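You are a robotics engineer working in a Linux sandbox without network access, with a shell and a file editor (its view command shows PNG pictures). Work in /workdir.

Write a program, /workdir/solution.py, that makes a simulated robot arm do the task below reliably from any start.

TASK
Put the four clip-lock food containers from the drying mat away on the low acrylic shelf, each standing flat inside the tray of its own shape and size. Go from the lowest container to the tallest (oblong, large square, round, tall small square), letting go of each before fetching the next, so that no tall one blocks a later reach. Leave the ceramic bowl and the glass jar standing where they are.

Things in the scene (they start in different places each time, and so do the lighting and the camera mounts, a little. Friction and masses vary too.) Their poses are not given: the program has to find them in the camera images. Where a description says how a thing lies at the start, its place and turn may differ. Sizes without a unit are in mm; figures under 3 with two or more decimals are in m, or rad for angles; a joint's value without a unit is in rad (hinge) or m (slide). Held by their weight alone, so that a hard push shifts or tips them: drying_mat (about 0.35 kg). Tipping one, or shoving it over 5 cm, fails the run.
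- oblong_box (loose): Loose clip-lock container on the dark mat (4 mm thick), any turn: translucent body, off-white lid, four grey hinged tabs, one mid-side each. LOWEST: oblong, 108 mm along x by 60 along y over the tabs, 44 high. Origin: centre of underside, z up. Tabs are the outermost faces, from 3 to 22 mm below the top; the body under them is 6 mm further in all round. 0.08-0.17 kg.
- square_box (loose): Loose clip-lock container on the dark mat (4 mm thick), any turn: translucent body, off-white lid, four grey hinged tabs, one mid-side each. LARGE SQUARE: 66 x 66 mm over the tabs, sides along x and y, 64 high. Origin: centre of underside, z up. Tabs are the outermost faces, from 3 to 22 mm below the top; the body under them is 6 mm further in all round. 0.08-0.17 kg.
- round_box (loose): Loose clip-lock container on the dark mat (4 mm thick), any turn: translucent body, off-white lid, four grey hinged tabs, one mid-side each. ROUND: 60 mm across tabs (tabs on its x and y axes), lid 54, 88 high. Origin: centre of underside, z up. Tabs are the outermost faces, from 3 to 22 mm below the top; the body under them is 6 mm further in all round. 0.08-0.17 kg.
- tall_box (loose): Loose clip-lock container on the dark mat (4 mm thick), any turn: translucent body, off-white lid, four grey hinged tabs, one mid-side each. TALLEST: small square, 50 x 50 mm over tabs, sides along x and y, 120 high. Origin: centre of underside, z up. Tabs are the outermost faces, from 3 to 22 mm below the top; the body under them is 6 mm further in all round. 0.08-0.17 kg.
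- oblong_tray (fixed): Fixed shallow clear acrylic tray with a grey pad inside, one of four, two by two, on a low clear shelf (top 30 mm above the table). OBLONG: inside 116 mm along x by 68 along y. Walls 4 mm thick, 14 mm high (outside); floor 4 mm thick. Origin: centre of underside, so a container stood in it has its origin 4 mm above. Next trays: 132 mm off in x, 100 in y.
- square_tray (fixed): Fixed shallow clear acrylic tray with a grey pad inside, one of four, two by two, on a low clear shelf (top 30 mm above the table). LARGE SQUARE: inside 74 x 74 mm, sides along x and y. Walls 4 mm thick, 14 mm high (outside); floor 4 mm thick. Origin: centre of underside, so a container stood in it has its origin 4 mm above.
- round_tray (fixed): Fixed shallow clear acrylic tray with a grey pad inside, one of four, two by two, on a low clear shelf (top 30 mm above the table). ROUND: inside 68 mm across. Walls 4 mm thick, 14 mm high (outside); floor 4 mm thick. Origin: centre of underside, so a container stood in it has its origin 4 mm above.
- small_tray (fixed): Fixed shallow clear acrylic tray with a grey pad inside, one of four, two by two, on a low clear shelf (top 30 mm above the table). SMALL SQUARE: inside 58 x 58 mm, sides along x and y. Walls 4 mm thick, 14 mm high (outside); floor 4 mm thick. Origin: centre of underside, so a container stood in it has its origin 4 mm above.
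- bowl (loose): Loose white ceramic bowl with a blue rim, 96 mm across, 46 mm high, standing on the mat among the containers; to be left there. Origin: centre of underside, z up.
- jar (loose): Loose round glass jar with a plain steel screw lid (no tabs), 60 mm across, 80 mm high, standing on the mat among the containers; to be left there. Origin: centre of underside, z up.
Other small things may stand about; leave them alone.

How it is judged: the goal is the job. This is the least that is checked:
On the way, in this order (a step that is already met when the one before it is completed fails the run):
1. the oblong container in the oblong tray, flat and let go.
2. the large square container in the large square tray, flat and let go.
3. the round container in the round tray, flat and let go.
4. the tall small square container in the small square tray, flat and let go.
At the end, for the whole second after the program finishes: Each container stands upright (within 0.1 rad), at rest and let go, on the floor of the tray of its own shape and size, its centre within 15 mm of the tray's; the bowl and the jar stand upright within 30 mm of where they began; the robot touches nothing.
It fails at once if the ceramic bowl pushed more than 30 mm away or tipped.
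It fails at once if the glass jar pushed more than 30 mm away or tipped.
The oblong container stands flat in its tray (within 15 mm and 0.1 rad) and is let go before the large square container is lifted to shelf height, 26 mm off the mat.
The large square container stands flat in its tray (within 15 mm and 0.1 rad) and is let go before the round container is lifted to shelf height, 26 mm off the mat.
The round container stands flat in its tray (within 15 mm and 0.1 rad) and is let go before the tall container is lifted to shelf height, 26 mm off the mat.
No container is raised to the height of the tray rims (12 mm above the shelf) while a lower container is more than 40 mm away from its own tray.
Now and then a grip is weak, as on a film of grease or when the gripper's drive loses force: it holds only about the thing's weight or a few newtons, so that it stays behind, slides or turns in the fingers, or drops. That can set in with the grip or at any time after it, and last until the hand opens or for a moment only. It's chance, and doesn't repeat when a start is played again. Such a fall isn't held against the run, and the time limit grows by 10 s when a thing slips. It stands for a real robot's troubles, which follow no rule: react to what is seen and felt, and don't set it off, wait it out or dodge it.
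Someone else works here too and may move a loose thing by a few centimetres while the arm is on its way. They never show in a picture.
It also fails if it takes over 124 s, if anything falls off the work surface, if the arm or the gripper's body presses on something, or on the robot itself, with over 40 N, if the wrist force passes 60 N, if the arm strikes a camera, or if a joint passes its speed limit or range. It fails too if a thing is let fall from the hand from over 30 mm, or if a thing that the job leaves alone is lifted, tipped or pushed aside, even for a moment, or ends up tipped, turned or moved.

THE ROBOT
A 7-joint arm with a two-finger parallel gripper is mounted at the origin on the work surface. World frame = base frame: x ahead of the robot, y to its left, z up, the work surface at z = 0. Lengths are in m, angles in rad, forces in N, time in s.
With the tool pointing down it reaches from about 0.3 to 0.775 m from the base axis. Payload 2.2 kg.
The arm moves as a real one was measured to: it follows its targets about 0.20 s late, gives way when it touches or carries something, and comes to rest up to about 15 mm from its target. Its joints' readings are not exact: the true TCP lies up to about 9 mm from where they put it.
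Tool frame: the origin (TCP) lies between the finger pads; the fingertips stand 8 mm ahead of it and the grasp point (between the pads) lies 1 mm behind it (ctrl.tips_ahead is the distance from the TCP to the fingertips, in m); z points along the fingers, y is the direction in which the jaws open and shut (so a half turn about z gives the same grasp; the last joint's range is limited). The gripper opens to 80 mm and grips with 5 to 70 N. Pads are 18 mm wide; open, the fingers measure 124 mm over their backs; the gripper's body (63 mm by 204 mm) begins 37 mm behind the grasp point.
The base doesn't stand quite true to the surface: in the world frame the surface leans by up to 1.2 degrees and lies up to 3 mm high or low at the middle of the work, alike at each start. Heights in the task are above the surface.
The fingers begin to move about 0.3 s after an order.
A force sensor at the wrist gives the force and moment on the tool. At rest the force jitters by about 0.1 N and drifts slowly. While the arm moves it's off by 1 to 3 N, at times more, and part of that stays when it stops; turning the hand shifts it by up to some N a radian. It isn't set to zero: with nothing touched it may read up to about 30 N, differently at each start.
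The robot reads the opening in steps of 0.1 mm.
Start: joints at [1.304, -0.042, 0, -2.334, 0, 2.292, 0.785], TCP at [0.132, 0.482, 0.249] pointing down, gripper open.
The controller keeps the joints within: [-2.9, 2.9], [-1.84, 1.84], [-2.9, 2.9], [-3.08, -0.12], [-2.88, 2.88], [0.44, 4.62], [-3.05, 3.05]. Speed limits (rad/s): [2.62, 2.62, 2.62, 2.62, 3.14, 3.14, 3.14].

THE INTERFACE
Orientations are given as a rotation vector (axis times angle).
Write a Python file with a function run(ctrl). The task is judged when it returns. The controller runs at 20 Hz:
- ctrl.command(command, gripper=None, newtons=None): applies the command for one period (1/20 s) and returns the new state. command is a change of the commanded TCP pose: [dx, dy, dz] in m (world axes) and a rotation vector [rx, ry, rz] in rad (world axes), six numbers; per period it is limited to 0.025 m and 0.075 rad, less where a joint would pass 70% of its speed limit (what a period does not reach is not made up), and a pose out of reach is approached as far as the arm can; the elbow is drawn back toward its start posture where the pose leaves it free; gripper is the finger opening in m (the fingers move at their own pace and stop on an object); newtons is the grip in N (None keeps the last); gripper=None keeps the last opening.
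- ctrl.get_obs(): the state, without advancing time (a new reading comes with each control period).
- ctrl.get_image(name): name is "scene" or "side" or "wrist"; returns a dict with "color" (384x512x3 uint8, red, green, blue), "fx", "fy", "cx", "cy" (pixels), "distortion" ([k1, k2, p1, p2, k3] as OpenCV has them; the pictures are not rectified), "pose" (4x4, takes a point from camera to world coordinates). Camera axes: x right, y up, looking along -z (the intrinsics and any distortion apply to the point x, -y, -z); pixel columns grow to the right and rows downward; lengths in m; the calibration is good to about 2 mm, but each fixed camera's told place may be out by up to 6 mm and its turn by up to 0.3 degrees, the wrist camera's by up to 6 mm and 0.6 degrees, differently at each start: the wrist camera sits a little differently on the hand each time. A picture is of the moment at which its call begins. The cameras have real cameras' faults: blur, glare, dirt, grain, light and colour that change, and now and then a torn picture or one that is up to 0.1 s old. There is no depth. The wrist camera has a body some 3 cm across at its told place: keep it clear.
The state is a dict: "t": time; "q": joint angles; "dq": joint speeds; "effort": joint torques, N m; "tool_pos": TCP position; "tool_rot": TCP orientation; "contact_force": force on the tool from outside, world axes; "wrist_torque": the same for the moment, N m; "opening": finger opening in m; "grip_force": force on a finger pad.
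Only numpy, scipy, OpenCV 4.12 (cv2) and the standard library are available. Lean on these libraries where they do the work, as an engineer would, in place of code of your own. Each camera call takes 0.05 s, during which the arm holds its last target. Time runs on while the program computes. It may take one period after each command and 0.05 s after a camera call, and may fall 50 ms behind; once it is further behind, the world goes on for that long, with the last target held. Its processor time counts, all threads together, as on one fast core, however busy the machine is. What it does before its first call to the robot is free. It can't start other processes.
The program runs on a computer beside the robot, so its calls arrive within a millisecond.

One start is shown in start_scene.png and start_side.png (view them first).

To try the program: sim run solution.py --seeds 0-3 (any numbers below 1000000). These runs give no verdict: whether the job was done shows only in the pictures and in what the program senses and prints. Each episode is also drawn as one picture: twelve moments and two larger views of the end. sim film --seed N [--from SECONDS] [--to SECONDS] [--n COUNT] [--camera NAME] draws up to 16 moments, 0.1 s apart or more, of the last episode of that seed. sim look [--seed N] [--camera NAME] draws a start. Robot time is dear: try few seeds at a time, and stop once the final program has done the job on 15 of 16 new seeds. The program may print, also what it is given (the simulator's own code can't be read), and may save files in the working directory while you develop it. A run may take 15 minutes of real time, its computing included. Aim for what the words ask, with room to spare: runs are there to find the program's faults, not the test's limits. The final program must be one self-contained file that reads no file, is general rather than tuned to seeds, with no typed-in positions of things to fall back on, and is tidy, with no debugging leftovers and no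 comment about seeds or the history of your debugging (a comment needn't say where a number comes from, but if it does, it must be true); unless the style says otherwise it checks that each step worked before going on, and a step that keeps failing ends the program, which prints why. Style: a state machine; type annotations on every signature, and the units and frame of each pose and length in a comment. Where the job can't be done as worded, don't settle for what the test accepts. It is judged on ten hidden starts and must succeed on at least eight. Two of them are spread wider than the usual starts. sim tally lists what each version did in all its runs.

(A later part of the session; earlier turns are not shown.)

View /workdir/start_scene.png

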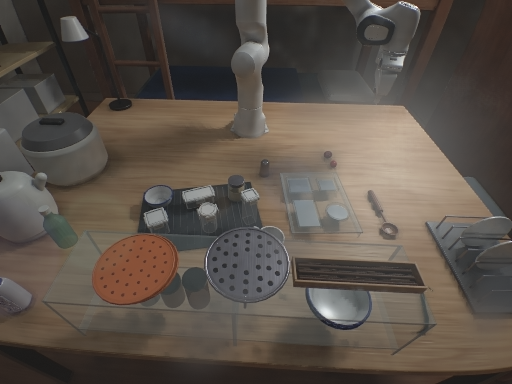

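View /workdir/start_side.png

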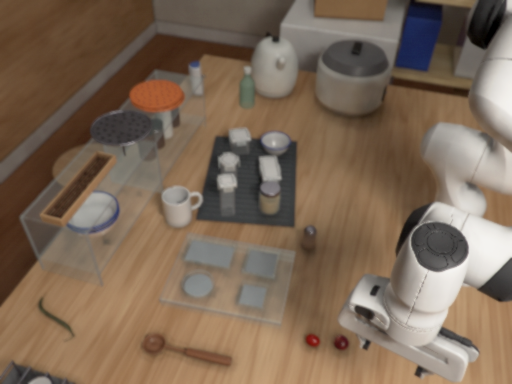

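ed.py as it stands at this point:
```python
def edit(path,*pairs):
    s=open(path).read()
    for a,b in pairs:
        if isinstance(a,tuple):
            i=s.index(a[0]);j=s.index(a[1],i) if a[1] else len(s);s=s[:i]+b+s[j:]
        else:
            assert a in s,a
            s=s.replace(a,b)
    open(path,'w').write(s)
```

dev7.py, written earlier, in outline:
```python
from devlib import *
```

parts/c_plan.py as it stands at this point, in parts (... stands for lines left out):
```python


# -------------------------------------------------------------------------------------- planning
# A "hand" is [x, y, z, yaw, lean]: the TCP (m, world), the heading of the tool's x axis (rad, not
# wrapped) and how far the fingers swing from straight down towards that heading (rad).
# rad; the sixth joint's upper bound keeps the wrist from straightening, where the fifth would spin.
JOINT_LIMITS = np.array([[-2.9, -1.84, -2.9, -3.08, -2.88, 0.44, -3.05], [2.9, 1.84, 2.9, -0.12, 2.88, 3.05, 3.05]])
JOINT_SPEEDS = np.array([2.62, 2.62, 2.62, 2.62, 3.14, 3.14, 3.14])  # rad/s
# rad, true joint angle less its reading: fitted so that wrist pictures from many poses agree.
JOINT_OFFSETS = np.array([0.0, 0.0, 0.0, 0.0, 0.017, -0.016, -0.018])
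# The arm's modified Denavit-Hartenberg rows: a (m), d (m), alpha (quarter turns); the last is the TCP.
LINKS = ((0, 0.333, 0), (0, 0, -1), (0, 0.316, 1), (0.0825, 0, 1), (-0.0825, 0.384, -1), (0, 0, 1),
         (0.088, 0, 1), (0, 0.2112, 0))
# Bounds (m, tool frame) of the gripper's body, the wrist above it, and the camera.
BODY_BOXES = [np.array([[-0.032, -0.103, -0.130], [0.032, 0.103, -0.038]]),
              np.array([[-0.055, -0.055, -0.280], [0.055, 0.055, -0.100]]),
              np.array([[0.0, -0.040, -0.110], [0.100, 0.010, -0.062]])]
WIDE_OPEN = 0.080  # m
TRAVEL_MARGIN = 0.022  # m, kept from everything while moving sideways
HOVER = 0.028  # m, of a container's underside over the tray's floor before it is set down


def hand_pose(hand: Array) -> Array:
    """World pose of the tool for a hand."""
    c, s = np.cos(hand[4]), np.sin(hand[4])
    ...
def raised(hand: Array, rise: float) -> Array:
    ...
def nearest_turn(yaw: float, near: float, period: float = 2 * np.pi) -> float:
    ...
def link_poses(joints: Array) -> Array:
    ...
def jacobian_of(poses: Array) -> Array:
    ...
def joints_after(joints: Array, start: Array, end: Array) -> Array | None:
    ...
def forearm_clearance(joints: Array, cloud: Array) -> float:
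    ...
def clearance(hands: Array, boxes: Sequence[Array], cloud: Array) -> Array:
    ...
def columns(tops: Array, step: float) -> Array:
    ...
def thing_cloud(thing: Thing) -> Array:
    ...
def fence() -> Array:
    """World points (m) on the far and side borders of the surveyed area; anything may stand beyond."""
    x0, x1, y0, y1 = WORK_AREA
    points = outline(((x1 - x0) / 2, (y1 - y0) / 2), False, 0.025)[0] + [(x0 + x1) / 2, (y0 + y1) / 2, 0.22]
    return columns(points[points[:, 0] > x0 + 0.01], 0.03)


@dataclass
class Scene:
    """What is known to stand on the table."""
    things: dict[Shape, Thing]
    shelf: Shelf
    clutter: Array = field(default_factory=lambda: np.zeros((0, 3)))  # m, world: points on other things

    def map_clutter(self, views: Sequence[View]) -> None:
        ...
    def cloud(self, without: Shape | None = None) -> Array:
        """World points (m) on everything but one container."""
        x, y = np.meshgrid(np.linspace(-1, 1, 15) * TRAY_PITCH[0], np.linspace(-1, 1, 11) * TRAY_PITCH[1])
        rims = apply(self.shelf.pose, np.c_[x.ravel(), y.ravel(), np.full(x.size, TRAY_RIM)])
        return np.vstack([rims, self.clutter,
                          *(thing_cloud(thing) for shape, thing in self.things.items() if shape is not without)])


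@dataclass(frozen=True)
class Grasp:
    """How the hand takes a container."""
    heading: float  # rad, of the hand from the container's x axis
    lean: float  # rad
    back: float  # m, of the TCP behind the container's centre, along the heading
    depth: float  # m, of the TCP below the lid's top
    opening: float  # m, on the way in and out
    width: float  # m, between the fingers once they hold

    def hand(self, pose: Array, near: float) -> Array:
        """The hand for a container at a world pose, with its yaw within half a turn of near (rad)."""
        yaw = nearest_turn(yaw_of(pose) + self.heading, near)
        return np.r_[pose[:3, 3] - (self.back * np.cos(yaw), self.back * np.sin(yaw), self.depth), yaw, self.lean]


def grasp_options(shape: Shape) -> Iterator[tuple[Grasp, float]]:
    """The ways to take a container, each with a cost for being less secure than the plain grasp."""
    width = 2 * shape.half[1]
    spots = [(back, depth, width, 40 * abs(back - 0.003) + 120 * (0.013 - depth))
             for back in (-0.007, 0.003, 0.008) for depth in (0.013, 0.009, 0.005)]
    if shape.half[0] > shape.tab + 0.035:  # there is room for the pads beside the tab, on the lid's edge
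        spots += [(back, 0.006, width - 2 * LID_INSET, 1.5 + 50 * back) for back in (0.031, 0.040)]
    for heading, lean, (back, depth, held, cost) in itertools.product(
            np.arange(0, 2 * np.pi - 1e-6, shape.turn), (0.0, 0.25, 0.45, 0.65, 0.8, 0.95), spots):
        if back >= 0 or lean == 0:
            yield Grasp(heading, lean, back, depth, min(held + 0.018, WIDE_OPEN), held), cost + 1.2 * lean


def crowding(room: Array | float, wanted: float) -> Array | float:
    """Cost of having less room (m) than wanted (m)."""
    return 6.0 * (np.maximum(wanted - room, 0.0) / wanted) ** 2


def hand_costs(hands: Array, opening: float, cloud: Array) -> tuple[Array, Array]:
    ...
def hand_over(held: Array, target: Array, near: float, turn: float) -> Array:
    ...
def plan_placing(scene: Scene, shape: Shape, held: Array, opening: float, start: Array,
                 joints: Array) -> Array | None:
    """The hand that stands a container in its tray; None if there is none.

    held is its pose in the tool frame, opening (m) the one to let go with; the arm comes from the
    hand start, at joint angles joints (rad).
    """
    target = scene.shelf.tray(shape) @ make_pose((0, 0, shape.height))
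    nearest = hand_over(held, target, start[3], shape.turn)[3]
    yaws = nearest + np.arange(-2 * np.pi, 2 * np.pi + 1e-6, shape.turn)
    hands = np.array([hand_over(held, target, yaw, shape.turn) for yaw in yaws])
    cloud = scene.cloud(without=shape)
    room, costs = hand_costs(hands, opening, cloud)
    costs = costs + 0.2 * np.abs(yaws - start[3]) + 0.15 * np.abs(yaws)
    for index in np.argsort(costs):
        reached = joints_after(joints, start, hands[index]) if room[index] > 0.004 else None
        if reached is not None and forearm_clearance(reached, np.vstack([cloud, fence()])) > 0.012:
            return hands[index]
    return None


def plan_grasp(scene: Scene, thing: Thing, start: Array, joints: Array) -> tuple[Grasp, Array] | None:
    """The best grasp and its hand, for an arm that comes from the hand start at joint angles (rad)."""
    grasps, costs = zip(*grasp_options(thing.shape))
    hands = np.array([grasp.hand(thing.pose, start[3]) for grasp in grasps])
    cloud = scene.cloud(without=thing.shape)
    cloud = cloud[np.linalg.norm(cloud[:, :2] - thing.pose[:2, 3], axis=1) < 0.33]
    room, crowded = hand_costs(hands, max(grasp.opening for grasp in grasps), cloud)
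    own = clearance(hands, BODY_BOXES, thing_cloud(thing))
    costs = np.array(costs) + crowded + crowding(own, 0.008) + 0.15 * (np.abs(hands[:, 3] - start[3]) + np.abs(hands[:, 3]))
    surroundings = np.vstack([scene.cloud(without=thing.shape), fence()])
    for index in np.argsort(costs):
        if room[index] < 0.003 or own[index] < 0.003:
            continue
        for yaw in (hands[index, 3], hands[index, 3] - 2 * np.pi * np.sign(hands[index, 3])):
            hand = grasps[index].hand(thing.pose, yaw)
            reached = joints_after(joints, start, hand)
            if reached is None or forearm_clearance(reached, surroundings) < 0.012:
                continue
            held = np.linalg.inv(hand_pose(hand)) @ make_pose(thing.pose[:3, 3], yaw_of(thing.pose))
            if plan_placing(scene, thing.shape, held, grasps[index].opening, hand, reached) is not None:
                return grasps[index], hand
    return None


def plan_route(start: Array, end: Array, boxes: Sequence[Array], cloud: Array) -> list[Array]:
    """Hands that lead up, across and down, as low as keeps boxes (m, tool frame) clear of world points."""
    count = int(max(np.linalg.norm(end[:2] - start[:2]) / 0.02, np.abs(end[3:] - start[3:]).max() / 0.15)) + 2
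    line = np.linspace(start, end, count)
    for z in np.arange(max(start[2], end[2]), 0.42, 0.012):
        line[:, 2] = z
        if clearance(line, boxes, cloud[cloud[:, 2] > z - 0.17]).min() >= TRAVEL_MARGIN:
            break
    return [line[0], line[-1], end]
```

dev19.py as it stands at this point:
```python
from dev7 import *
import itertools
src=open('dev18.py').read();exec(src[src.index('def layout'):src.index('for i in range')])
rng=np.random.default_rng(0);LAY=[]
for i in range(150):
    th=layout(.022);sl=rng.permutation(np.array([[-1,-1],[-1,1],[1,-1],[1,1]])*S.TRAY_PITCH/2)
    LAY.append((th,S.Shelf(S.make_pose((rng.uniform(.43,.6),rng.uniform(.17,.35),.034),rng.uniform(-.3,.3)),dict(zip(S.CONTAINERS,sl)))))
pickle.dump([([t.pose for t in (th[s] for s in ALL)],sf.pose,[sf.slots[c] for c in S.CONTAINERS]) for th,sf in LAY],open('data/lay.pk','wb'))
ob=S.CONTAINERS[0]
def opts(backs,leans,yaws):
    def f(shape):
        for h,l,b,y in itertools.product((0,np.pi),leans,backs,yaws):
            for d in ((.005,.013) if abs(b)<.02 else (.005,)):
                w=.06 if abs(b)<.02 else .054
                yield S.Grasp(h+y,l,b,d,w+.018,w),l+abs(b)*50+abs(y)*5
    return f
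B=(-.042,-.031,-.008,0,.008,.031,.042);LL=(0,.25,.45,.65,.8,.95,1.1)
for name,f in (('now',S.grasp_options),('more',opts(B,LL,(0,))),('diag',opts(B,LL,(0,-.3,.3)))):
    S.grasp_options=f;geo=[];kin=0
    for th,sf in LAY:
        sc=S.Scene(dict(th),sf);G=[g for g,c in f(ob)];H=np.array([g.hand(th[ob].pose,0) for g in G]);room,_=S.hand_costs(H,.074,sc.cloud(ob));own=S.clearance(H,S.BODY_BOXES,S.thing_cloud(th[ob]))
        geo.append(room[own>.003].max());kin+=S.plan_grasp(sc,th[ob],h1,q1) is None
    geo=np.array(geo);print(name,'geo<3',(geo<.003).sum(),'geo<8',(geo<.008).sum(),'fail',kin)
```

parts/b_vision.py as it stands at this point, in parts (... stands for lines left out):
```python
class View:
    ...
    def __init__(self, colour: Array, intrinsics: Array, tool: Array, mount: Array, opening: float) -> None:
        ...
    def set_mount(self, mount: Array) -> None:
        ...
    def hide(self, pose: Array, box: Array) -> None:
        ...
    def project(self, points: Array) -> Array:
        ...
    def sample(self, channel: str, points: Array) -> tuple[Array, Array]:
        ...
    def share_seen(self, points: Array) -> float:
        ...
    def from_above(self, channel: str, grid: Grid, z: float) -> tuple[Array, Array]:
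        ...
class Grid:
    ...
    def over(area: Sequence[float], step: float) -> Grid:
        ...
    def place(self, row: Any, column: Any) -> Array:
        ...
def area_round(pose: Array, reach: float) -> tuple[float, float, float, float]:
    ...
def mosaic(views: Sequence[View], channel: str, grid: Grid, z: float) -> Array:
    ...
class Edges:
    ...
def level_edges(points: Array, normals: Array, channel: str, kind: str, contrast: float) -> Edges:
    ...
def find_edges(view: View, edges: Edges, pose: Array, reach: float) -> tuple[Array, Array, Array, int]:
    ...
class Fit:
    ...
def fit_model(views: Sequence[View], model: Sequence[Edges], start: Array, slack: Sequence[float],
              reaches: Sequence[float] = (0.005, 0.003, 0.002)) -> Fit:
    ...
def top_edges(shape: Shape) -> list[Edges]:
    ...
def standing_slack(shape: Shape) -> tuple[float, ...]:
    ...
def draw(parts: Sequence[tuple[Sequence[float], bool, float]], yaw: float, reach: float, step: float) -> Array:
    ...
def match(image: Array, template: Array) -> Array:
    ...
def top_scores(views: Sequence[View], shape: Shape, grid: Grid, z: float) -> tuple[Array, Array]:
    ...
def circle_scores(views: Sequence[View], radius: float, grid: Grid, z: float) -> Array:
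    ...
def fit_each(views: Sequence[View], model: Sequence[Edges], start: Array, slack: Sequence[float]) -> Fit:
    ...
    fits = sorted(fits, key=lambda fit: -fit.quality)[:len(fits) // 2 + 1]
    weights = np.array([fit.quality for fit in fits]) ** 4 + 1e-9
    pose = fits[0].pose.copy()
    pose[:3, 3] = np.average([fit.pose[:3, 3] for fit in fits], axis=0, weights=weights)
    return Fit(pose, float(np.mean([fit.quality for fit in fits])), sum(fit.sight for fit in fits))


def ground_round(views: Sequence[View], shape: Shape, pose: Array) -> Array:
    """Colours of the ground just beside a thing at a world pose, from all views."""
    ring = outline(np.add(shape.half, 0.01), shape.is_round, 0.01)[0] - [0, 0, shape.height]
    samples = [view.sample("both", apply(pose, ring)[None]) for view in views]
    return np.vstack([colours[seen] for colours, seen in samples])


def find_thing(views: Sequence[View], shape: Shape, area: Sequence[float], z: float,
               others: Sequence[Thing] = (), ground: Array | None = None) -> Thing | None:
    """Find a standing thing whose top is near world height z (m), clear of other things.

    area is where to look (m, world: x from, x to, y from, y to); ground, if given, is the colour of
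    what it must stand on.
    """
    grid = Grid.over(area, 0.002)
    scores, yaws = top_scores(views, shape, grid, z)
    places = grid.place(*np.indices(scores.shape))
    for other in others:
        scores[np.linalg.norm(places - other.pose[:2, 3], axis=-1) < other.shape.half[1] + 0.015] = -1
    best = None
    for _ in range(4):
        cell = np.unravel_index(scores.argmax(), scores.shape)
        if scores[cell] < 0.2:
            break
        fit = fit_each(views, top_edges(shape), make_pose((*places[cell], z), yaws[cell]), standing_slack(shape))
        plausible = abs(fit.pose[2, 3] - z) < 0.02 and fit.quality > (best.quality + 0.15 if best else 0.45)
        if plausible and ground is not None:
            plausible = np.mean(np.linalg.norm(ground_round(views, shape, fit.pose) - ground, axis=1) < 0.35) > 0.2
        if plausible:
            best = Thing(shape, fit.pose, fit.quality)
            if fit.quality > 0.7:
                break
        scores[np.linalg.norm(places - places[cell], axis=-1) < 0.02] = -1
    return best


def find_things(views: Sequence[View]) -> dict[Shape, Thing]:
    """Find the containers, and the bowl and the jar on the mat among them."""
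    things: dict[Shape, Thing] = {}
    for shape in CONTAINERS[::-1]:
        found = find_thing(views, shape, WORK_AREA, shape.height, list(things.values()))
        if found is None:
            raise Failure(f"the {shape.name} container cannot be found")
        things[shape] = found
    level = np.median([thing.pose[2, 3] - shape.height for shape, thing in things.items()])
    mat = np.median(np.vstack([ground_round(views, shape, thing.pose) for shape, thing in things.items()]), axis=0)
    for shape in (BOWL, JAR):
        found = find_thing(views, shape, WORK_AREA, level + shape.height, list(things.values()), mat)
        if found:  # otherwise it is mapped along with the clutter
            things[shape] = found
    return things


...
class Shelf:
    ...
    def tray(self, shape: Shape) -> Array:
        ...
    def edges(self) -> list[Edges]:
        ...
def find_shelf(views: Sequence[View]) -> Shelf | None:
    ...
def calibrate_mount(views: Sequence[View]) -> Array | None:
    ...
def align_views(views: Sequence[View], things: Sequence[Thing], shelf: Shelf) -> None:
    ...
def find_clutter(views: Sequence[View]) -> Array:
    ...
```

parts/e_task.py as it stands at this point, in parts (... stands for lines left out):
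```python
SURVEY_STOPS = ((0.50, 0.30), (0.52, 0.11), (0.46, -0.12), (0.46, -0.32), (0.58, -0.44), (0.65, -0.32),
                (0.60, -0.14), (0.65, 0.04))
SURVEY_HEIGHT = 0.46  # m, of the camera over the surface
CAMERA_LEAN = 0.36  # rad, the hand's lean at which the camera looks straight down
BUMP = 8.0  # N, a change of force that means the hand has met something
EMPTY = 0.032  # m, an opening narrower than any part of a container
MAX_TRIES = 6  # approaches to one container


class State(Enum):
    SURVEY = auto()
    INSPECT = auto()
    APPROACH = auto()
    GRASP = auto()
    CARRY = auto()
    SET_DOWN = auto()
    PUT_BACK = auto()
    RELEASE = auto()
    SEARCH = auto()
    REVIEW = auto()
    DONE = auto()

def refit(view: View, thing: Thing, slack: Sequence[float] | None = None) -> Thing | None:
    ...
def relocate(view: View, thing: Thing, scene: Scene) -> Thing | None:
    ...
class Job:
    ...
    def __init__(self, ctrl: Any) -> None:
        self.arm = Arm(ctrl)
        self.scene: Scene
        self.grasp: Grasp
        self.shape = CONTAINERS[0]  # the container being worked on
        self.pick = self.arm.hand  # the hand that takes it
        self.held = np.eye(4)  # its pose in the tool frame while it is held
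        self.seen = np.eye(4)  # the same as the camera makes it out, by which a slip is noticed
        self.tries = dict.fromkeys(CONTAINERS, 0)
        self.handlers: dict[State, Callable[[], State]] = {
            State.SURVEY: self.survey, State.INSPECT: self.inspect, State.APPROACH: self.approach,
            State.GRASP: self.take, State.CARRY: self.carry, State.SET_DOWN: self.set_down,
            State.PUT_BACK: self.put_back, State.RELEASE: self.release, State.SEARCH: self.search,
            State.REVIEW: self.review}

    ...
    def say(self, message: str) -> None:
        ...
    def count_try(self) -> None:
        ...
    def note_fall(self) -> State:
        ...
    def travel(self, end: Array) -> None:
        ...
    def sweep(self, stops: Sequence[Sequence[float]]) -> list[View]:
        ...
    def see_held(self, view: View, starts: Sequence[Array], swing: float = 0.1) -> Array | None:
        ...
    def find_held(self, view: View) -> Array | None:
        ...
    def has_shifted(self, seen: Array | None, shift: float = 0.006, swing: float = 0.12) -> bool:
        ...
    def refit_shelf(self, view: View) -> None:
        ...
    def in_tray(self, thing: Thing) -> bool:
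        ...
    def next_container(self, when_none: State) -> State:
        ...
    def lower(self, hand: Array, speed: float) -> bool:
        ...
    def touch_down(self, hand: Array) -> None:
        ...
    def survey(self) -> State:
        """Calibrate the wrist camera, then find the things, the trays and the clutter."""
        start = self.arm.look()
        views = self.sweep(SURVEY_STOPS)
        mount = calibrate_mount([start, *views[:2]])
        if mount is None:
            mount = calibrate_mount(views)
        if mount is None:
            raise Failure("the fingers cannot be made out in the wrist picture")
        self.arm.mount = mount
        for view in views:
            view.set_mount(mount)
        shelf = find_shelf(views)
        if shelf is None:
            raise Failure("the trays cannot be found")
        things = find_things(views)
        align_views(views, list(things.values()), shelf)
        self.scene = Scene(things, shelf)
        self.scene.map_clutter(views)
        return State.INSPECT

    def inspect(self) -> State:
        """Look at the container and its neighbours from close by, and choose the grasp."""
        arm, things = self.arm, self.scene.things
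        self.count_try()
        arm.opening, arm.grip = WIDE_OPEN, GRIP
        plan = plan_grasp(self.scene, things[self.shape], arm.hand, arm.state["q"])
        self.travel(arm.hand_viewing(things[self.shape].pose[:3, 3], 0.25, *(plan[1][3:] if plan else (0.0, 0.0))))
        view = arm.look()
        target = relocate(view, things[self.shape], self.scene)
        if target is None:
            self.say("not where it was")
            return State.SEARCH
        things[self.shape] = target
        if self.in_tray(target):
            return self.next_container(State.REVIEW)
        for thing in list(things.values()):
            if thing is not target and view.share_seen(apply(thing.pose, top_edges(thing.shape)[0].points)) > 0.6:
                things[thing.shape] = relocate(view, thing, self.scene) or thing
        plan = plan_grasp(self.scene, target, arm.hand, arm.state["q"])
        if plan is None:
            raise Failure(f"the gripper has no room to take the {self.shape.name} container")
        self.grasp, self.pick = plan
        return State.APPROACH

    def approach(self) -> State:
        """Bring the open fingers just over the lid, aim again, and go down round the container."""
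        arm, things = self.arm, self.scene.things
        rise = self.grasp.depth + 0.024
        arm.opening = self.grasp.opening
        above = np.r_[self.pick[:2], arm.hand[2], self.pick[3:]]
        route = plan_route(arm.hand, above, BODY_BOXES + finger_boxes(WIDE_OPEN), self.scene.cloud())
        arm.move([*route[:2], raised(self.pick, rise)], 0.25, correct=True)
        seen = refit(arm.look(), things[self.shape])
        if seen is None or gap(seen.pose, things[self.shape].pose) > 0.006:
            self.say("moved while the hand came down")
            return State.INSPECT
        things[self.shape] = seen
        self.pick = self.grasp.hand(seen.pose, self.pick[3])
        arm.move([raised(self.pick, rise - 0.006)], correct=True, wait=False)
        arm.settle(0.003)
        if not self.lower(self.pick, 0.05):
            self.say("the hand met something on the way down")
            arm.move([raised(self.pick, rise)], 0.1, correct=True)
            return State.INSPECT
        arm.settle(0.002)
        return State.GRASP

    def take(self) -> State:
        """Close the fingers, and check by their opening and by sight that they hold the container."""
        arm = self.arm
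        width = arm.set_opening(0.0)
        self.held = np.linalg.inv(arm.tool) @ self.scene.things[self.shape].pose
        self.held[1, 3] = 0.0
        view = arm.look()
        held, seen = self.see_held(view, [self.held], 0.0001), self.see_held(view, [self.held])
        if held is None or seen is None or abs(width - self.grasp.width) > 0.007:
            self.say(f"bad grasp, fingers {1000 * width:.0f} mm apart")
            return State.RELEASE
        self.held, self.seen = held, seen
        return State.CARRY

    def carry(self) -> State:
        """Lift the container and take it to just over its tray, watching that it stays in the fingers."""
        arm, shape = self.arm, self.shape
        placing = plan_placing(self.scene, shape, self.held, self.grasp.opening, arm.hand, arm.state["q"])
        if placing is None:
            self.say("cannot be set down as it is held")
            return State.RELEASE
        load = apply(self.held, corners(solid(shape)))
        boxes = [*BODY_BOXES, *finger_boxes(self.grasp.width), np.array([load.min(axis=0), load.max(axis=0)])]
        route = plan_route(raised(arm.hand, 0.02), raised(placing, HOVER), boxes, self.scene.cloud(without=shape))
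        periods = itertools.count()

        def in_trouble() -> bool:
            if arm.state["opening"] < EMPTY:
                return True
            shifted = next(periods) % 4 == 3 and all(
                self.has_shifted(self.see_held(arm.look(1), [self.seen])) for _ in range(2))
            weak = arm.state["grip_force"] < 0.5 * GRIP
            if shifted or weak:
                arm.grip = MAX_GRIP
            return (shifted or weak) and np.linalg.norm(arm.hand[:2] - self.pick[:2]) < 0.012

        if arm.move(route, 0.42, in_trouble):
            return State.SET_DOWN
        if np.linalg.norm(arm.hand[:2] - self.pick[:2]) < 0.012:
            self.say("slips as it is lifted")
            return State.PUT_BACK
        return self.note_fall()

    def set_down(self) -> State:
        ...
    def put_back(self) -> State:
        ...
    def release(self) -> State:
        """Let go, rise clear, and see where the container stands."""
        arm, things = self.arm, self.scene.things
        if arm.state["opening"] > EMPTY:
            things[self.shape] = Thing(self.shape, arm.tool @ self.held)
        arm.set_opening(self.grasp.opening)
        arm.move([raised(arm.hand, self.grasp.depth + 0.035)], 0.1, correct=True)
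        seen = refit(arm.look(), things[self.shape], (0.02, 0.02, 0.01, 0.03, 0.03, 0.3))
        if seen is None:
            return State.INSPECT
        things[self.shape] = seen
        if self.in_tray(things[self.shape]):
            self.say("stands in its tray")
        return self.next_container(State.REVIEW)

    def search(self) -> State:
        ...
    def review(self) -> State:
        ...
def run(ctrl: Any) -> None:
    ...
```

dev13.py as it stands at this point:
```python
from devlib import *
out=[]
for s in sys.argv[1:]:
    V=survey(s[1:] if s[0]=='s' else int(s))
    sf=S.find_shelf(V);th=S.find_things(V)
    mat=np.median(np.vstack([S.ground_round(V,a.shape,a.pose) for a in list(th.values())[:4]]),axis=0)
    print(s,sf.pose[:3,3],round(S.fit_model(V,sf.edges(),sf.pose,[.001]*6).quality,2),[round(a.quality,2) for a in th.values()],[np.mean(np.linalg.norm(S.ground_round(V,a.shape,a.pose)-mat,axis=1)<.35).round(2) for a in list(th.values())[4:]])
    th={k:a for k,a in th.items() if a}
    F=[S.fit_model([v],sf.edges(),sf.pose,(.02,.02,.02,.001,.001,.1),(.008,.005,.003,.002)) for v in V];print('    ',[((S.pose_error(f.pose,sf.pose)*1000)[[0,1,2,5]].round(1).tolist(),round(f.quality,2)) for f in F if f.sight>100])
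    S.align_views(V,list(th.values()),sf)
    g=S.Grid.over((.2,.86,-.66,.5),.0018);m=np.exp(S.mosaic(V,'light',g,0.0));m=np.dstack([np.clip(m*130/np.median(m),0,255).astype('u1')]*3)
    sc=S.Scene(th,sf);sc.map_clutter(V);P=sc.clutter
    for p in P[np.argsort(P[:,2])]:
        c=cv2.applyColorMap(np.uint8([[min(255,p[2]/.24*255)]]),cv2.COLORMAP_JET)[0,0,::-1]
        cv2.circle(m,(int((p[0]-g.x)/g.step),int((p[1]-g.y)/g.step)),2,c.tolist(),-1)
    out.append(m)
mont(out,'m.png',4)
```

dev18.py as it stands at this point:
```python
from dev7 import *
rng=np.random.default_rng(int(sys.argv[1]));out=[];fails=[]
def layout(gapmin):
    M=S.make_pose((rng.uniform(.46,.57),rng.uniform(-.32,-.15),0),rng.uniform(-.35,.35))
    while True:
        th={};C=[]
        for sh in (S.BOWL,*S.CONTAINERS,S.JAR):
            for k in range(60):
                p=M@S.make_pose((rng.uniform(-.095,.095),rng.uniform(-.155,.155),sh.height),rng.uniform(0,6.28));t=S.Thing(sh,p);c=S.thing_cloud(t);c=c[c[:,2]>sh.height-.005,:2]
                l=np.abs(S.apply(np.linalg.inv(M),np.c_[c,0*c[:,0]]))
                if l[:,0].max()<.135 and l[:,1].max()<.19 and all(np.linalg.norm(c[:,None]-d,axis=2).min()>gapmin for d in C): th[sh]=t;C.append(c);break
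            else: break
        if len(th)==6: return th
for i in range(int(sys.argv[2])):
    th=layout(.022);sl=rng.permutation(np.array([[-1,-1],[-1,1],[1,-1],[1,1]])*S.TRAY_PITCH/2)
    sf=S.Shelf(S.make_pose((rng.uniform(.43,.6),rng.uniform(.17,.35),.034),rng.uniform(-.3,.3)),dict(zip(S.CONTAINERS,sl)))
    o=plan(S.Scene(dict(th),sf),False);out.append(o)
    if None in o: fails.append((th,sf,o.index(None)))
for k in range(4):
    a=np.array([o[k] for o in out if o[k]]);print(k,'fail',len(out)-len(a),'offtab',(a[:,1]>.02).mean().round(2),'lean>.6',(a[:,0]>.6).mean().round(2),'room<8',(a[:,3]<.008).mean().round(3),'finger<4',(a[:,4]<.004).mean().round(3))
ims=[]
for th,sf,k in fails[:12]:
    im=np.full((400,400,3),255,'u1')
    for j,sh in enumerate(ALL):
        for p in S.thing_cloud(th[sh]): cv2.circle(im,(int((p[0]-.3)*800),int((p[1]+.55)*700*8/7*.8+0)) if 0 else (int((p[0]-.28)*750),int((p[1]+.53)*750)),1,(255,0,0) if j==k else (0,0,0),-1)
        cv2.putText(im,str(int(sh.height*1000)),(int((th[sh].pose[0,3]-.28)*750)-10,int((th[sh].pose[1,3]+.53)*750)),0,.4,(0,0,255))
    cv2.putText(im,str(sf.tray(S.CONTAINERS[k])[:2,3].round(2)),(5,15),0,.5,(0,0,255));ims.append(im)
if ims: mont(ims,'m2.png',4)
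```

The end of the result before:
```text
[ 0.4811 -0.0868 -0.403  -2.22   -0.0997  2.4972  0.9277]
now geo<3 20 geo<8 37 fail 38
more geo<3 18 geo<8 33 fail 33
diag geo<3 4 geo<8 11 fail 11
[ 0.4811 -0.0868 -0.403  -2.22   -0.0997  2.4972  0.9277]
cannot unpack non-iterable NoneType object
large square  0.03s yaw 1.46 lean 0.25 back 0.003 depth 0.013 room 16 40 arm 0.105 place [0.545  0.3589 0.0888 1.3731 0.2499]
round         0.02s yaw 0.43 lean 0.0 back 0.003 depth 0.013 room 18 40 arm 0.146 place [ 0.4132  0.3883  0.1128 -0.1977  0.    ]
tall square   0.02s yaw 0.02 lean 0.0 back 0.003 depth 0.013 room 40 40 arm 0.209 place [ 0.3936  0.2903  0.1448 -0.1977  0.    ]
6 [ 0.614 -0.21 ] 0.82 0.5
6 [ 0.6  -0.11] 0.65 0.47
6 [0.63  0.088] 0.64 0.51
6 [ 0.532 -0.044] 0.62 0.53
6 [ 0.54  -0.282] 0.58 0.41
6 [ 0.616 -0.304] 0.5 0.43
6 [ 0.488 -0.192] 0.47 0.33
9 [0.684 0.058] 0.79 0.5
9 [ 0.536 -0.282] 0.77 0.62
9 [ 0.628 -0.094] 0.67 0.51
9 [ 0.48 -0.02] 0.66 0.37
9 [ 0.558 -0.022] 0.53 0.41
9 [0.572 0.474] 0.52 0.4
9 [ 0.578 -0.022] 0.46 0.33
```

```bash
cd /workdir; python3 - <<'E'
from ed import edit
edit('parts/c_plan.py',("2.88, 3.05, 3.05]])","2.88, 3.12, 3.05]])"),
(("def grasp_options","def crowding"),'''def grasp_options(shape: Shape) -> Iterator[tuple[Grasp, float]]:
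    """The ways to take a container, each with a cost for being less secure than the plain grasp."""
    width = 2 * shape.half[1]
    spots = [(back, depth, width, 40 * abs(back - 0.003) + 120 * (0.013 - depth))
             for back in (-0.007, 0.003, 0.008) for depth in (0.013, 0.009, 0.005)]
    if shape.half[0] > shape.tab + 0.035:  # there is room for the pads beside the tab, on the lid's edge
        spots += [(back, 0.005, width - 2 * LID_INSET, 1.5 + 50 * abs(back)) for back in (-0.031, 0.031, 0.041)]
    for heading, lean, (back, depth, held, cost) in itertools.product(
            np.arange(0, 2 * np.pi - 1e-6, shape.turn), (0.0, 0.2, 0.35, 0.5, 0.65, 0.8), spots):
        yield Grasp(heading, lean, back, depth, min(held + 0.018, WIDE_OPEN), held), cost + 1.2 * lean


'''))
E
cat > dev20.py <<'E'
from dev7 import *
import itertools,dataclasses
LAY=pickle.load(open('data/lay.pk','rb'));ob=S.CONTAINERS[0];tot=0;ok=0;res=[]
G=[g for g,c in S.grasp_options(ob)]
def best(sc,t):
    p=S.plan_grasp(sc,t,h1,q1)
    return -1 if p is None else S.hand_costs(p[1][None],p[0].opening,sc.cloud(ob))[0][0]
bad=[]
for P,sp,sl in LAY:
    sc=S.Scene({s:S.Thing(s,p) for s,p in zip(ALL,P)},S.Shelf(sp,dict(zip(S.CONTAINERS,sl))));t=sc.things[ob];r0=best(sc,t)
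    if r0>.007: continue
    cloud=sc.cloud(ob);got={}
    for a,D in itertools.product((0,np.pi,np.pi/2,-np.pi/2),(.02,.035,.05,.07,.09)):
        y=S.yaw_of(t.pose)+a;d=np.array([np.cos(y),np.sin(y),0]);half=ob.half[int(abs(np.sin(a))>.5)]
        t2=S.Thing(ob,t.pose.copy());t2.pose[:3,3]+=D*d
        hs=np.array([np.r_[t.pose[:3,3]+f*D*d,S.yaw_of(t.pose),0] for f in np.linspace(.2,1,5)])
        if S.clearance(hs,[np.array([[-.054,-.03,0],[.054,.03,.044]])],cloud).min()<.005: continue
        hr=-1
        for k,lean in itertools.product(range(4),(0,.35,.65)):
            hs=np.array([np.r_[t.pose[:3,3]+(f*D-half-.016-(.006 if f==0 else 0))*d-[0,0,.006],y+k*np.pi/2,lean] for f in np.linspace(0,1,4)])
            if lean and k%2==0: continue
            hr=max(hr,S.hand_costs(hs,0,cloud)[0].min())
        if hr<.005: continue
        key='len' if abs(np.sin(a))<.5 else 'side';got[key]=max(got.get(key,-1),min(hr,best(sc,t2)))
    res.append((r0,got.get('len',-1),got.get('side',-1)))
res=np.array(res);print(len(res))
for th in (.003,.007): print(th,'direct fail',(res[:,0]<th).sum(),'with len',(res[:,:2].max(1)<th).sum(),'with all',(res.max(1)<th).sum())
E
python3 dev20.py
```

```text
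[ 0.4811 -0.0868 -0.403  -2.22   -0.0997  2.4972  0.9277]
51
0.003 direct fail 34 with len 21 with all 20
0.007 direct fail 51 with len 31 with all 29
```

```bash
cd /workdir; cat > dev21.py <<'E'
from dev7 import *
import itertools,dataclasses
LAY=pickle.load(open('data/lay.pk','rb'));ob=S.CONTAINERS[0];res=[]
g0=S.grasp_options
def diag(ys,off):
    def f(shape):
        for g,c in g0(shape):
            yield g,c
            if shape is ob and g.depth in(.005,.013) and (off or abs(g.back)<.005):
                for y in ys: yield dataclasses.replace(g,heading=g.heading+y,opening=.08),c+2+3*abs(y)
    return f
def best(sc,t):
    p=S.plan_grasp(sc,t,h1,q1)
    return -1 if p is None else S.hand_costs(p[1][None],p[0].opening,sc.cloud(ob))[0][0]
for P,sp,sl in LAY:
    S.grasp_options=g0
    sc=S.Scene({s:S.Thing(s,p) for s,p in zip(ALL,P)},S.Shelf(sp,dict(zip(S.CONTAINERS,sl))));t=sc.things[ob];r0=best(sc,t)
    if r0>.007: continue
    rb=-1
    for sh in S.CONTAINERS[1:]:
        b=sc.things[sh]
        if S.gap(b.pose,t.pose)>.17: continue
        s2=S.Scene({k:v for k,v in sc.things.items() if k is not sh},sc.shelf);r=best(s2,t)
        if r<=rb: continue
        p=S.plan_grasp(sc,b,h1,q1)
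        if p is None: continue
        g,h=p;held=np.linalg.inv(S.hand_pose(h))@b.pose;ld=S.apply(held,S.corners(S.solid(sh)));boxes=[*S.BODY_BOXES,*S.finger_boxes(g.opening),np.array([ld.min(0),ld.max(0)])];cl=sc.cloud(sh)
        for a in np.arange(0,6.28,.524):
            d=np.array([np.cos(a),np.sin(a),0,0,0]);room=S.clearance(h+np.arange(1,10)[:,None]*.01*d,boxes,cl)
            for n in (4,9):
                if room[:n].min()>.006 and rb<.012:
                    q=b.pose.copy();q[:3,3]+=n*.01*d[:3];rb=max(rb,best(S.Scene({**sc.things,sh:S.Thing(sh,q)},sc.shelf),t))
    o=[r0,rb]
    for ys,off in (((-.25,.25,-.45,.45),0),((-.3,.3),1),((-.25,.25,-.45,.45),1)):
        S.grasp_options=diag(ys,off);o.append(best(sc,t))
    res.append(o)
res=np.array(res)
for th in (.003,.007): print(th,'fail [direct, blocker, diag tab, diag .3 all, diag .45 all]',(np.maximum(res,res[:,:1])<th).sum(0),'blocker+diagtab',(res[:,:3].max(1)<th).sum())
E
time python3 dev21.py
```

```text
[ 0.4811 -0.0868 -0.403  -2.22   -0.0997  2.4972  0.9277]
0.003 fail [direct, blocker, diag tab, diag .3 all, diag .45 all] [34  4 17 10  5] blocker+diagtab 1
0.007 fail [direct, blocker, diag tab, diag .3 all, diag .45 all] [51 12 30 20 14] blocker+diagtab 6

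real	0m30.361s
user	0m29.843s
sys	0m1.015s
```

```bash
cd /workdir; python3 - <<'E'
from ed import edit
edit('parts/b_vision.py',
(("def ground_round","def find_thing("),''),
("others: Sequence[Thing] = (), ground: Array | None = None) -> Thing | None:","others: Sequence[Thing] = (), within: Array | None = None) -> Thing | None:"),
("ground, if given, is the colour of\n    what it must stand on.\n","within, if given, is a polygon\n    (m, world x and y) in which it must stand.\n"),
(("        plausible = abs(","            best = Thing"),"        if abs(fit.pose[2, 3] - z) < 0.02 and fit.quality > (best.quality + 0.2 if best else 0.5 if shape.tab else 0.35):\n"),
("    best = None\n    for _ in range(4):",'''    if within is not None:
        cells = np.round((within - (grid.x, grid.y)) / grid.step).astype(np.int32)
        scores[cv2.fillConvexPoly(np.zeros(scores.shape, np.uint8), cells, 1) == 0] = -1
    best = None
    for _ in range(4):'''),
(("def find_things","@dataclass\nclass Shelf"),'''def find_mat(views: Sequence[View], containers: Sequence[Thing], z: float) -> Array:
    """Corners (m, world x and y) of the mat at world height z (m), known by the colour beside the containers."""
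    beside = np.vstack([apply(thing.pose, outline(np.add(thing.shape.half, 0.012), thing.shape.is_round, 0.01)[0])
                        for thing in containers]) * [1, 1, 0] + [0, 0, z]
    grid = Grid.over(WORK_AREA, 0.004)
    votes, count = np.zeros((2, *grid.size[::-1]), np.float32)
    for view in views:
        colours, seen = view.sample("both", beside[None])
        if seen.sum() < 20:
            continue
        colours = colours[seen]
        red, blue = np.median(colours[colours[:, 0] <= np.percentile(colours[:, 0], 60)], axis=0)
        image, seen = view.from_above("both", grid, z)
        votes += seen * (np.abs(image[..., 0] - red) < 0.5) * (np.abs(image[..., 0] - image[..., 1] - red + blue) < 0.15)
        count += seen
    mask = cv2.morphologyEx((votes > 0.5 * count).astype(np.uint8), cv2.MORPH_OPEN, np.ones((3, 3), np.uint8))
    patches = cv2.findContours(cv2.dilate(mask, None), cv2.RETR_EXTERNAL, cv2.CHAIN_APPROX_SIMPLE)[0]
    if not patches:
        raise Failure("the mat cannot be found")
    patch = max(patches, key=cv2.contourArea)[:, 0]
    points = np.vstack([grid.place(patch[:, 1], patch[:, 0]), *(thing.pose[:2, 3] for thing in containers)])
    centre, size, angle = cv2.minAreaRect(points.astype(np.float32))
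    return cv2.boxPoints((centre, tuple(side - 2 * grid.step for side in size), angle))


def find_things(views: Sequence[View]) -> tuple[dict[Shape, Thing], Array]:
    """Find the containers, the bowl and the jar, and the corners (m, world x and y) of the mat under them."""
    things: dict[Shape, Thing] = {}
    for shape in CONTAINERS[::-1]:
        found = find_thing(views, shape, WORK_AREA, shape.height, list(things.values()))
        if found is None:
            raise Failure(f"the {shape.name} container cannot be found")
        things[shape] = found
    level = float(np.median([thing.pose[2, 3] - shape.height for shape, thing in things.items()]))
    mat = find_mat(views, list(things.values()), level)
    for shape in (BOWL, JAR):
        found = find_thing(views, shape, WORK_AREA, level + shape.height, list(things.values()), mat)
        if found:  # otherwise it is mapped along with the clutter
            things[shape] = found
    return things, mat


'''))
edit('parts/c_plan.py',
("    shelf: Shelf\n    clutter","    shelf: Shelf\n    mat: Array  # m, world x and y of its corners\n    clutter"),
("TRAVEL_MARGIN =","SNUG = 0.006  # m, clearance below which a grasp is worth making room for\nASIDE_LIFT = 0.010  # m, by which a container is raised to be set aside on the mat\nTRAVEL_MARGIN ="),
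(("def plan_grasp(","    grasps, costs"),'''@dataclass(frozen=True)
class Plan:
    """A grasp that the arm can make."""
    grasp: Grasp
    hand: Array
    room: float  # m, least clearance from the surroundings


def plan_grasp(scene: Scene, thing: Thing, start: Array, joints: Array) -> Plan | None:
    """The best grasp, if there is any, for an arm that comes from the hand start at joint angles (rad)."""
'''),
("return grasps[index], hand\n","return Plan(grasps[index], hand, float(room[index]))\n"),
("    for index in np.argsort(costs):\n        if room[index] < 0.003 or own[index] < 0.003:\n            continue\n",
 "    hopeless = set()  # headings and leans at which the arm's joints or forearm have been found wanting\n    for index in np.argsort(costs):\n        posture = grasps[index].heading, grasps[index].lean\n        if room[index] < 0.002 or own[index] < 0.003 or posture in hopeless:\n            continue\n        hopeless.add(posture)\n"),
("def plan_route(",'''def laden_boxes(shape: Shape, held: Array, opening: float) -> list[Array]:
    """Bounds (m, tool frame) of the hand at an opening (m) and of a container at a pose in the tool frame."""
    load = apply(held, corners(solid(shape)))
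    return [*BODY_BOXES, *finger_boxes(opening), np.array([load.min(axis=0), load.max(axis=0)])]


def plan_shift(scene: Scene, thing: Thing, plan: Plan, wanted: Plan) -> Array | None:
    """The shortest free slide (m, world x and y) of a grasped container on the mat, clear of a wanted grasp."""
    boxes = laden_boxes(thing.shape, np.linalg.inv(hand_pose(plan.hand)) @ thing.pose, plan.grasp.opening)
    cloud, own = np.vstack([scene.cloud(without=thing.shape), fence()]), thing_cloud(thing)
    options = []
    for angle in np.linspace(0, 2 * np.pi, 24, endpoint=False):
        shifts = np.outer(np.arange(0.02, 0.125, 0.01), [np.cos(angle), np.sin(angle), 0, 0, 0])
        room = np.minimum.accumulate(clearance(plan.hand + shifts, boxes, cloud))
        gained = clearance(wanted.hand - shifts, BODY_BOXES + finger_boxes(wanted.grasp.opening), own)
        for shift, free, clear in zip(shifts[:, :2], room, gained):
            on_mat = cv2.pointPolygonTest(scene.mat, (thing.pose[:2, 3] + shift).tolist(), True) > 0.016
            if on_mat and free > 0.005 and clear > SNUG + 0.002:
                options.append((10 * np.linalg.norm(shift) + crowding(free, 0.015) + crowding(clear, 0.02), *shift))
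    return np.array(min(options)[1:]) if options else None


def plan_room(scene: Scene, thing: Thing, start: Array, joints: Array) -> tuple[Thing, Plan, Array] | None:
    """For a hemmed-in container: a taller one to set aside, its grasp and its slide (m, world x and y).

    The arm comes from the hand start, at joint angles joints (rad).
    """
    near = [other for other in scene.things.values()
            if other.shape.tab and other.shape.height > thing.shape.height and gap(other.pose, thing.pose) < 0.2]
    for blockers in itertools.chain(itertools.combinations(near, 1), itertools.combinations(near, 2)):
        gone = [blocker.shape for blocker in blockers]
        rest = {shape: other for shape, other in scene.things.items() if shape not in gone}
        wanted = plan_grasp(replace(scene, things=rest), thing, start, joints)
        if wanted is None or wanted.room < SNUG + 0.002:
            continue
        for blocker in blockers:
            in_way = clearance(wanted.hand[None], BODY_BOXES + finger_boxes(wanted.grasp.opening), thing_cloud(blocker))
            plan = plan_grasp(scene, blocker, start, joints) if in_way[0] < SNUG else None
            shift = plan_shift(scene, blocker, plan, wanted) if plan else None
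            if shift is not None:
                return blocker, plan, shift
    return None


def plan_route('''))
edit('parts/e_task.py',
("    CARRY = auto()\n","    SET_ASIDE = auto()\n    CARRY = auto()\n"),
("State.GRASP: self.take, State.CARRY: self.carry, State.SET_DOWN: self.set_down,\n            State.PUT_BACK: self.put_back, State.RELEASE: self.release, State.SEARCH: self.search,\n            State.REVIEW: self.review}",
 "State.GRASP: self.take, State.SET_ASIDE: self.set_aside, State.CARRY: self.carry,\n            State.SET_DOWN: self.set_down, State.PUT_BACK: self.put_back, State.RELEASE: self.release,\n            State.SEARCH: self.search, State.REVIEW: self.review}"),
("        self.held = np.eye(4)","        self.aside: Array | None = None  # m, world x and y: its slide, if it is only being moved out of the way\n        self.held = np.eye(4)"),
("things = find_things(views)","things, mat = find_things(views)"),("Scene(things, shelf)","Scene(things, shelf, mat)"),
("*(plan[1][3:] if plan else (0.0, 0.0))","*(plan.hand[3:] if plan else (0.0, 0.0))"),
(("        if plan is None:\n            raise Failure(f\"the gripper has no room","        return State.APPROACH"),'''        self.aside = None
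        if plan is None or plan.room < SNUG:
            room = plan_room(self.scene, target, arm.hand, arm.state["q"])
            if room:
                self.say(f"hemmed in; the {room[0].shape.name} one has to stand aside")
                self.shape, plan, self.aside = room[0].shape, room[1], room[2]
        if plan is None:
            raise Failure(f"the gripper has no room to take the {self.shape.name} container")
        self.grasp, self.pick = plan.grasp, plan.hand
'''),
('''            self.say("moved while the hand came down")
            return State.INSPECT''','''            self.say("moved while the hand came down")
            return self.next_container(State.REVIEW)'''),
('''0.1, correct=True)
            return State.INSPECT''','''0.1, correct=True)
            return self.next_container(State.REVIEW)'''),
("        return State.CARRY\n",'''        return State.CARRY if self.aside is None else State.SET_ASIDE

    def set_aside(self) -> State:
        """Raise a container just off the mat and stand it a few cm away, to let the hand reach a lower one."""
        arm, end = self.arm, self.pick + [*self.aside, 0, 0, 0]
        arm.move([raised(self.pick, ASIDE_LIFT)], 0.04, arm.grip_is_weak, correct=True)
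        if arm.grip_is_weak() or self.has_shifted(self.see_held(arm.look(), [self.seen]), 0.004):
            self.say("slips as it is lifted")
            return State.PUT_BACK
        before = arm.force()
        if not arm.move([raised(end, ASIDE_LIFT)], 0.08, correct=True,
                        stop_if=lambda: arm.grip_is_weak() or np.linalg.norm(arm.force() - before) > BUMP):
            arm.halt()
        self.touch_down(np.r_[arm.hand[:2], end[2] - 0.006, end[3:]])
        return State.RELEASE
'''),
(("        load = apply(self.held","        route = plan_route(raised"),"        boxes = laden_boxes(shape, self.held, self.grasp.width)\n"),
('weak = arm.state["grip_force"] < 0.5 * GRIP','weak = arm.grip_is_weak()'),
)
edit('parts/d_arm.py',("    def step(",'''    def grip_is_weak(self) -> bool:
        """Whether the pads press far less than they were told to."""
        return bool(self.state["grip_force"] < 0.5 * GRIP)

    def step('''))
edit('dev13.py',(("    sf=S.find_shelf(V);th=","    th={k:a"),'''    sf=S.find_shelf(V);th,mat=S.find_things(V)
    print(s,sf.pose[:3,3],[round(a.quality,2) for a in th.values()],np.linalg.norm(np.diff(mat[:3],axis=0),axis=1))
'''),("S.Scene(th,sf)","S.Scene(th,sf,mat)"),("    out.append(m)","    cv2.polylines(m,[((mat-(g.x,g.y))/g.step).astype('i4')],True,(255,0,0))\n    for a in th.values(): cv2.circle(m,tuple(((a.pose[:2,3]-(g.x,g.y))/g.step).astype(int).tolist()),4,(255,0,255),-1)\n    out.append(m)"))
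s=open('harness.txt').read().replace("take carry","take set_aside carry").replace("th = self.scene.things[sh];","sh = self.shape if name == 'inspect' else sh; th = self.scene.things[sh];").replace("""room {mm(""","""aside {self.aside} room {mm(""");open('harness.txt','w').write(s)
E
cat > dev22.py <<'E'
from dev7 import *
src=open('dev18.py').read();exec(src[src.index('def layout'):src.index('for i in range')].replace('return th','return th,M'))
rng=np.random.default_rng(1);ob=S.CONTAINERS[0];out=[];T=[]
for i in range(200):
    th,M=layout(.022);sl=rng.permutation(np.array([[-1,-1],[-1,1],[1,-1],[1,1]])*S.TRAY_PITCH/2)
    mat=S.apply(M,np.array([[-1,-1,0],[1,-1,0],[1,1,0],[-1,1,0]])*[.13,.185,0])[:,:2].astype('f4')
    sc=S.Scene(th,S.Shelf(S.make_pose((rng.uniform(.43,.6),rng.uniform(.17,.35),.034),rng.uniform(-.3,.3)),dict(zip(S.CONTAINERS,sl))),mat)
    n=0;rooms=[]
    for sh in S.CONTAINERS:
        while True:
            t=time.process_time();p=S.plan_grasp(sc,th[sh],h1,q1)
            r=S.plan_room(sc,th[sh],h1,q1) if (p is None or p.room<S.SNUG) and n<4 else None;T.append(time.process_time()-t)
            if not r: break
            n+=1;r[0].pose[:2,3]+=r[2]
        rooms.append(p.room if p else -1);th[sh]=S.Thing(sh,sc.shelf.tray(sh)@S.make_pose((0,0,sh.height)))
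    out.append((n,min(rooms)))
out=np.array(out);print('shifts',np.bincount(out[:,0].astype(int)),'fail',(out[:,1]<0).sum(),'snug',((out[:,1]>0)&(out[:,1]<.006)).sum(),'tmax',max(T))
E
python3 dev13.py 0 1 2 3 6 9 s4 s10 | grep -v '^  '; python3 dev22.py
```

View /workdir/m.png

```text
0 [0.4707 0.326  0.0365] [0.99, 0.9, 1.0, 1.0, 0.9, 0.65] [0.3919 0.2724]
1 [0.4517 0.2638 0.0351] [0.94, 0.88, 1.0, 0.98, 0.68, 0.65] [0.3962 0.2762]
2 [0.5515 0.217  0.0337] [1.0, 0.92, 0.95, 1.0, 0.6, 0.61] [0.2715 0.3918]
3 [0.5175 0.2283 0.0356] [0.95, 0.89, 0.98, 1.0, 0.79, 0.74] [0.3932 0.2732]
6 [0.5245 0.3403 0.0347] [1.0, 0.89, 1.0, 1.0, 0.8, 0.52] [0.2735 0.3944]
9 [0.576  0.2879 0.0347] [1.0, 0.86, 1.0, 0.99, 1.0, 0.57] [0.395  0.2772]
s4 [0.5874 0.1719 0.034 ] [1.0, 0.84, 0.99, 0.97, 0.9, 0.64] [0.3915 0.2705]
s10 [0.442  0.3165 0.0354] [1.0, 0.88, 0.98, 0.97, 0.54, 0.67] [0.2731 0.3927]
[ 0.4811 -0.0868 -0.403  -2.22   -0.0997  2.4972  0.9277]
shifts [154  43   3] fail 8 snug 9 tmax 0.39985829299999764
```

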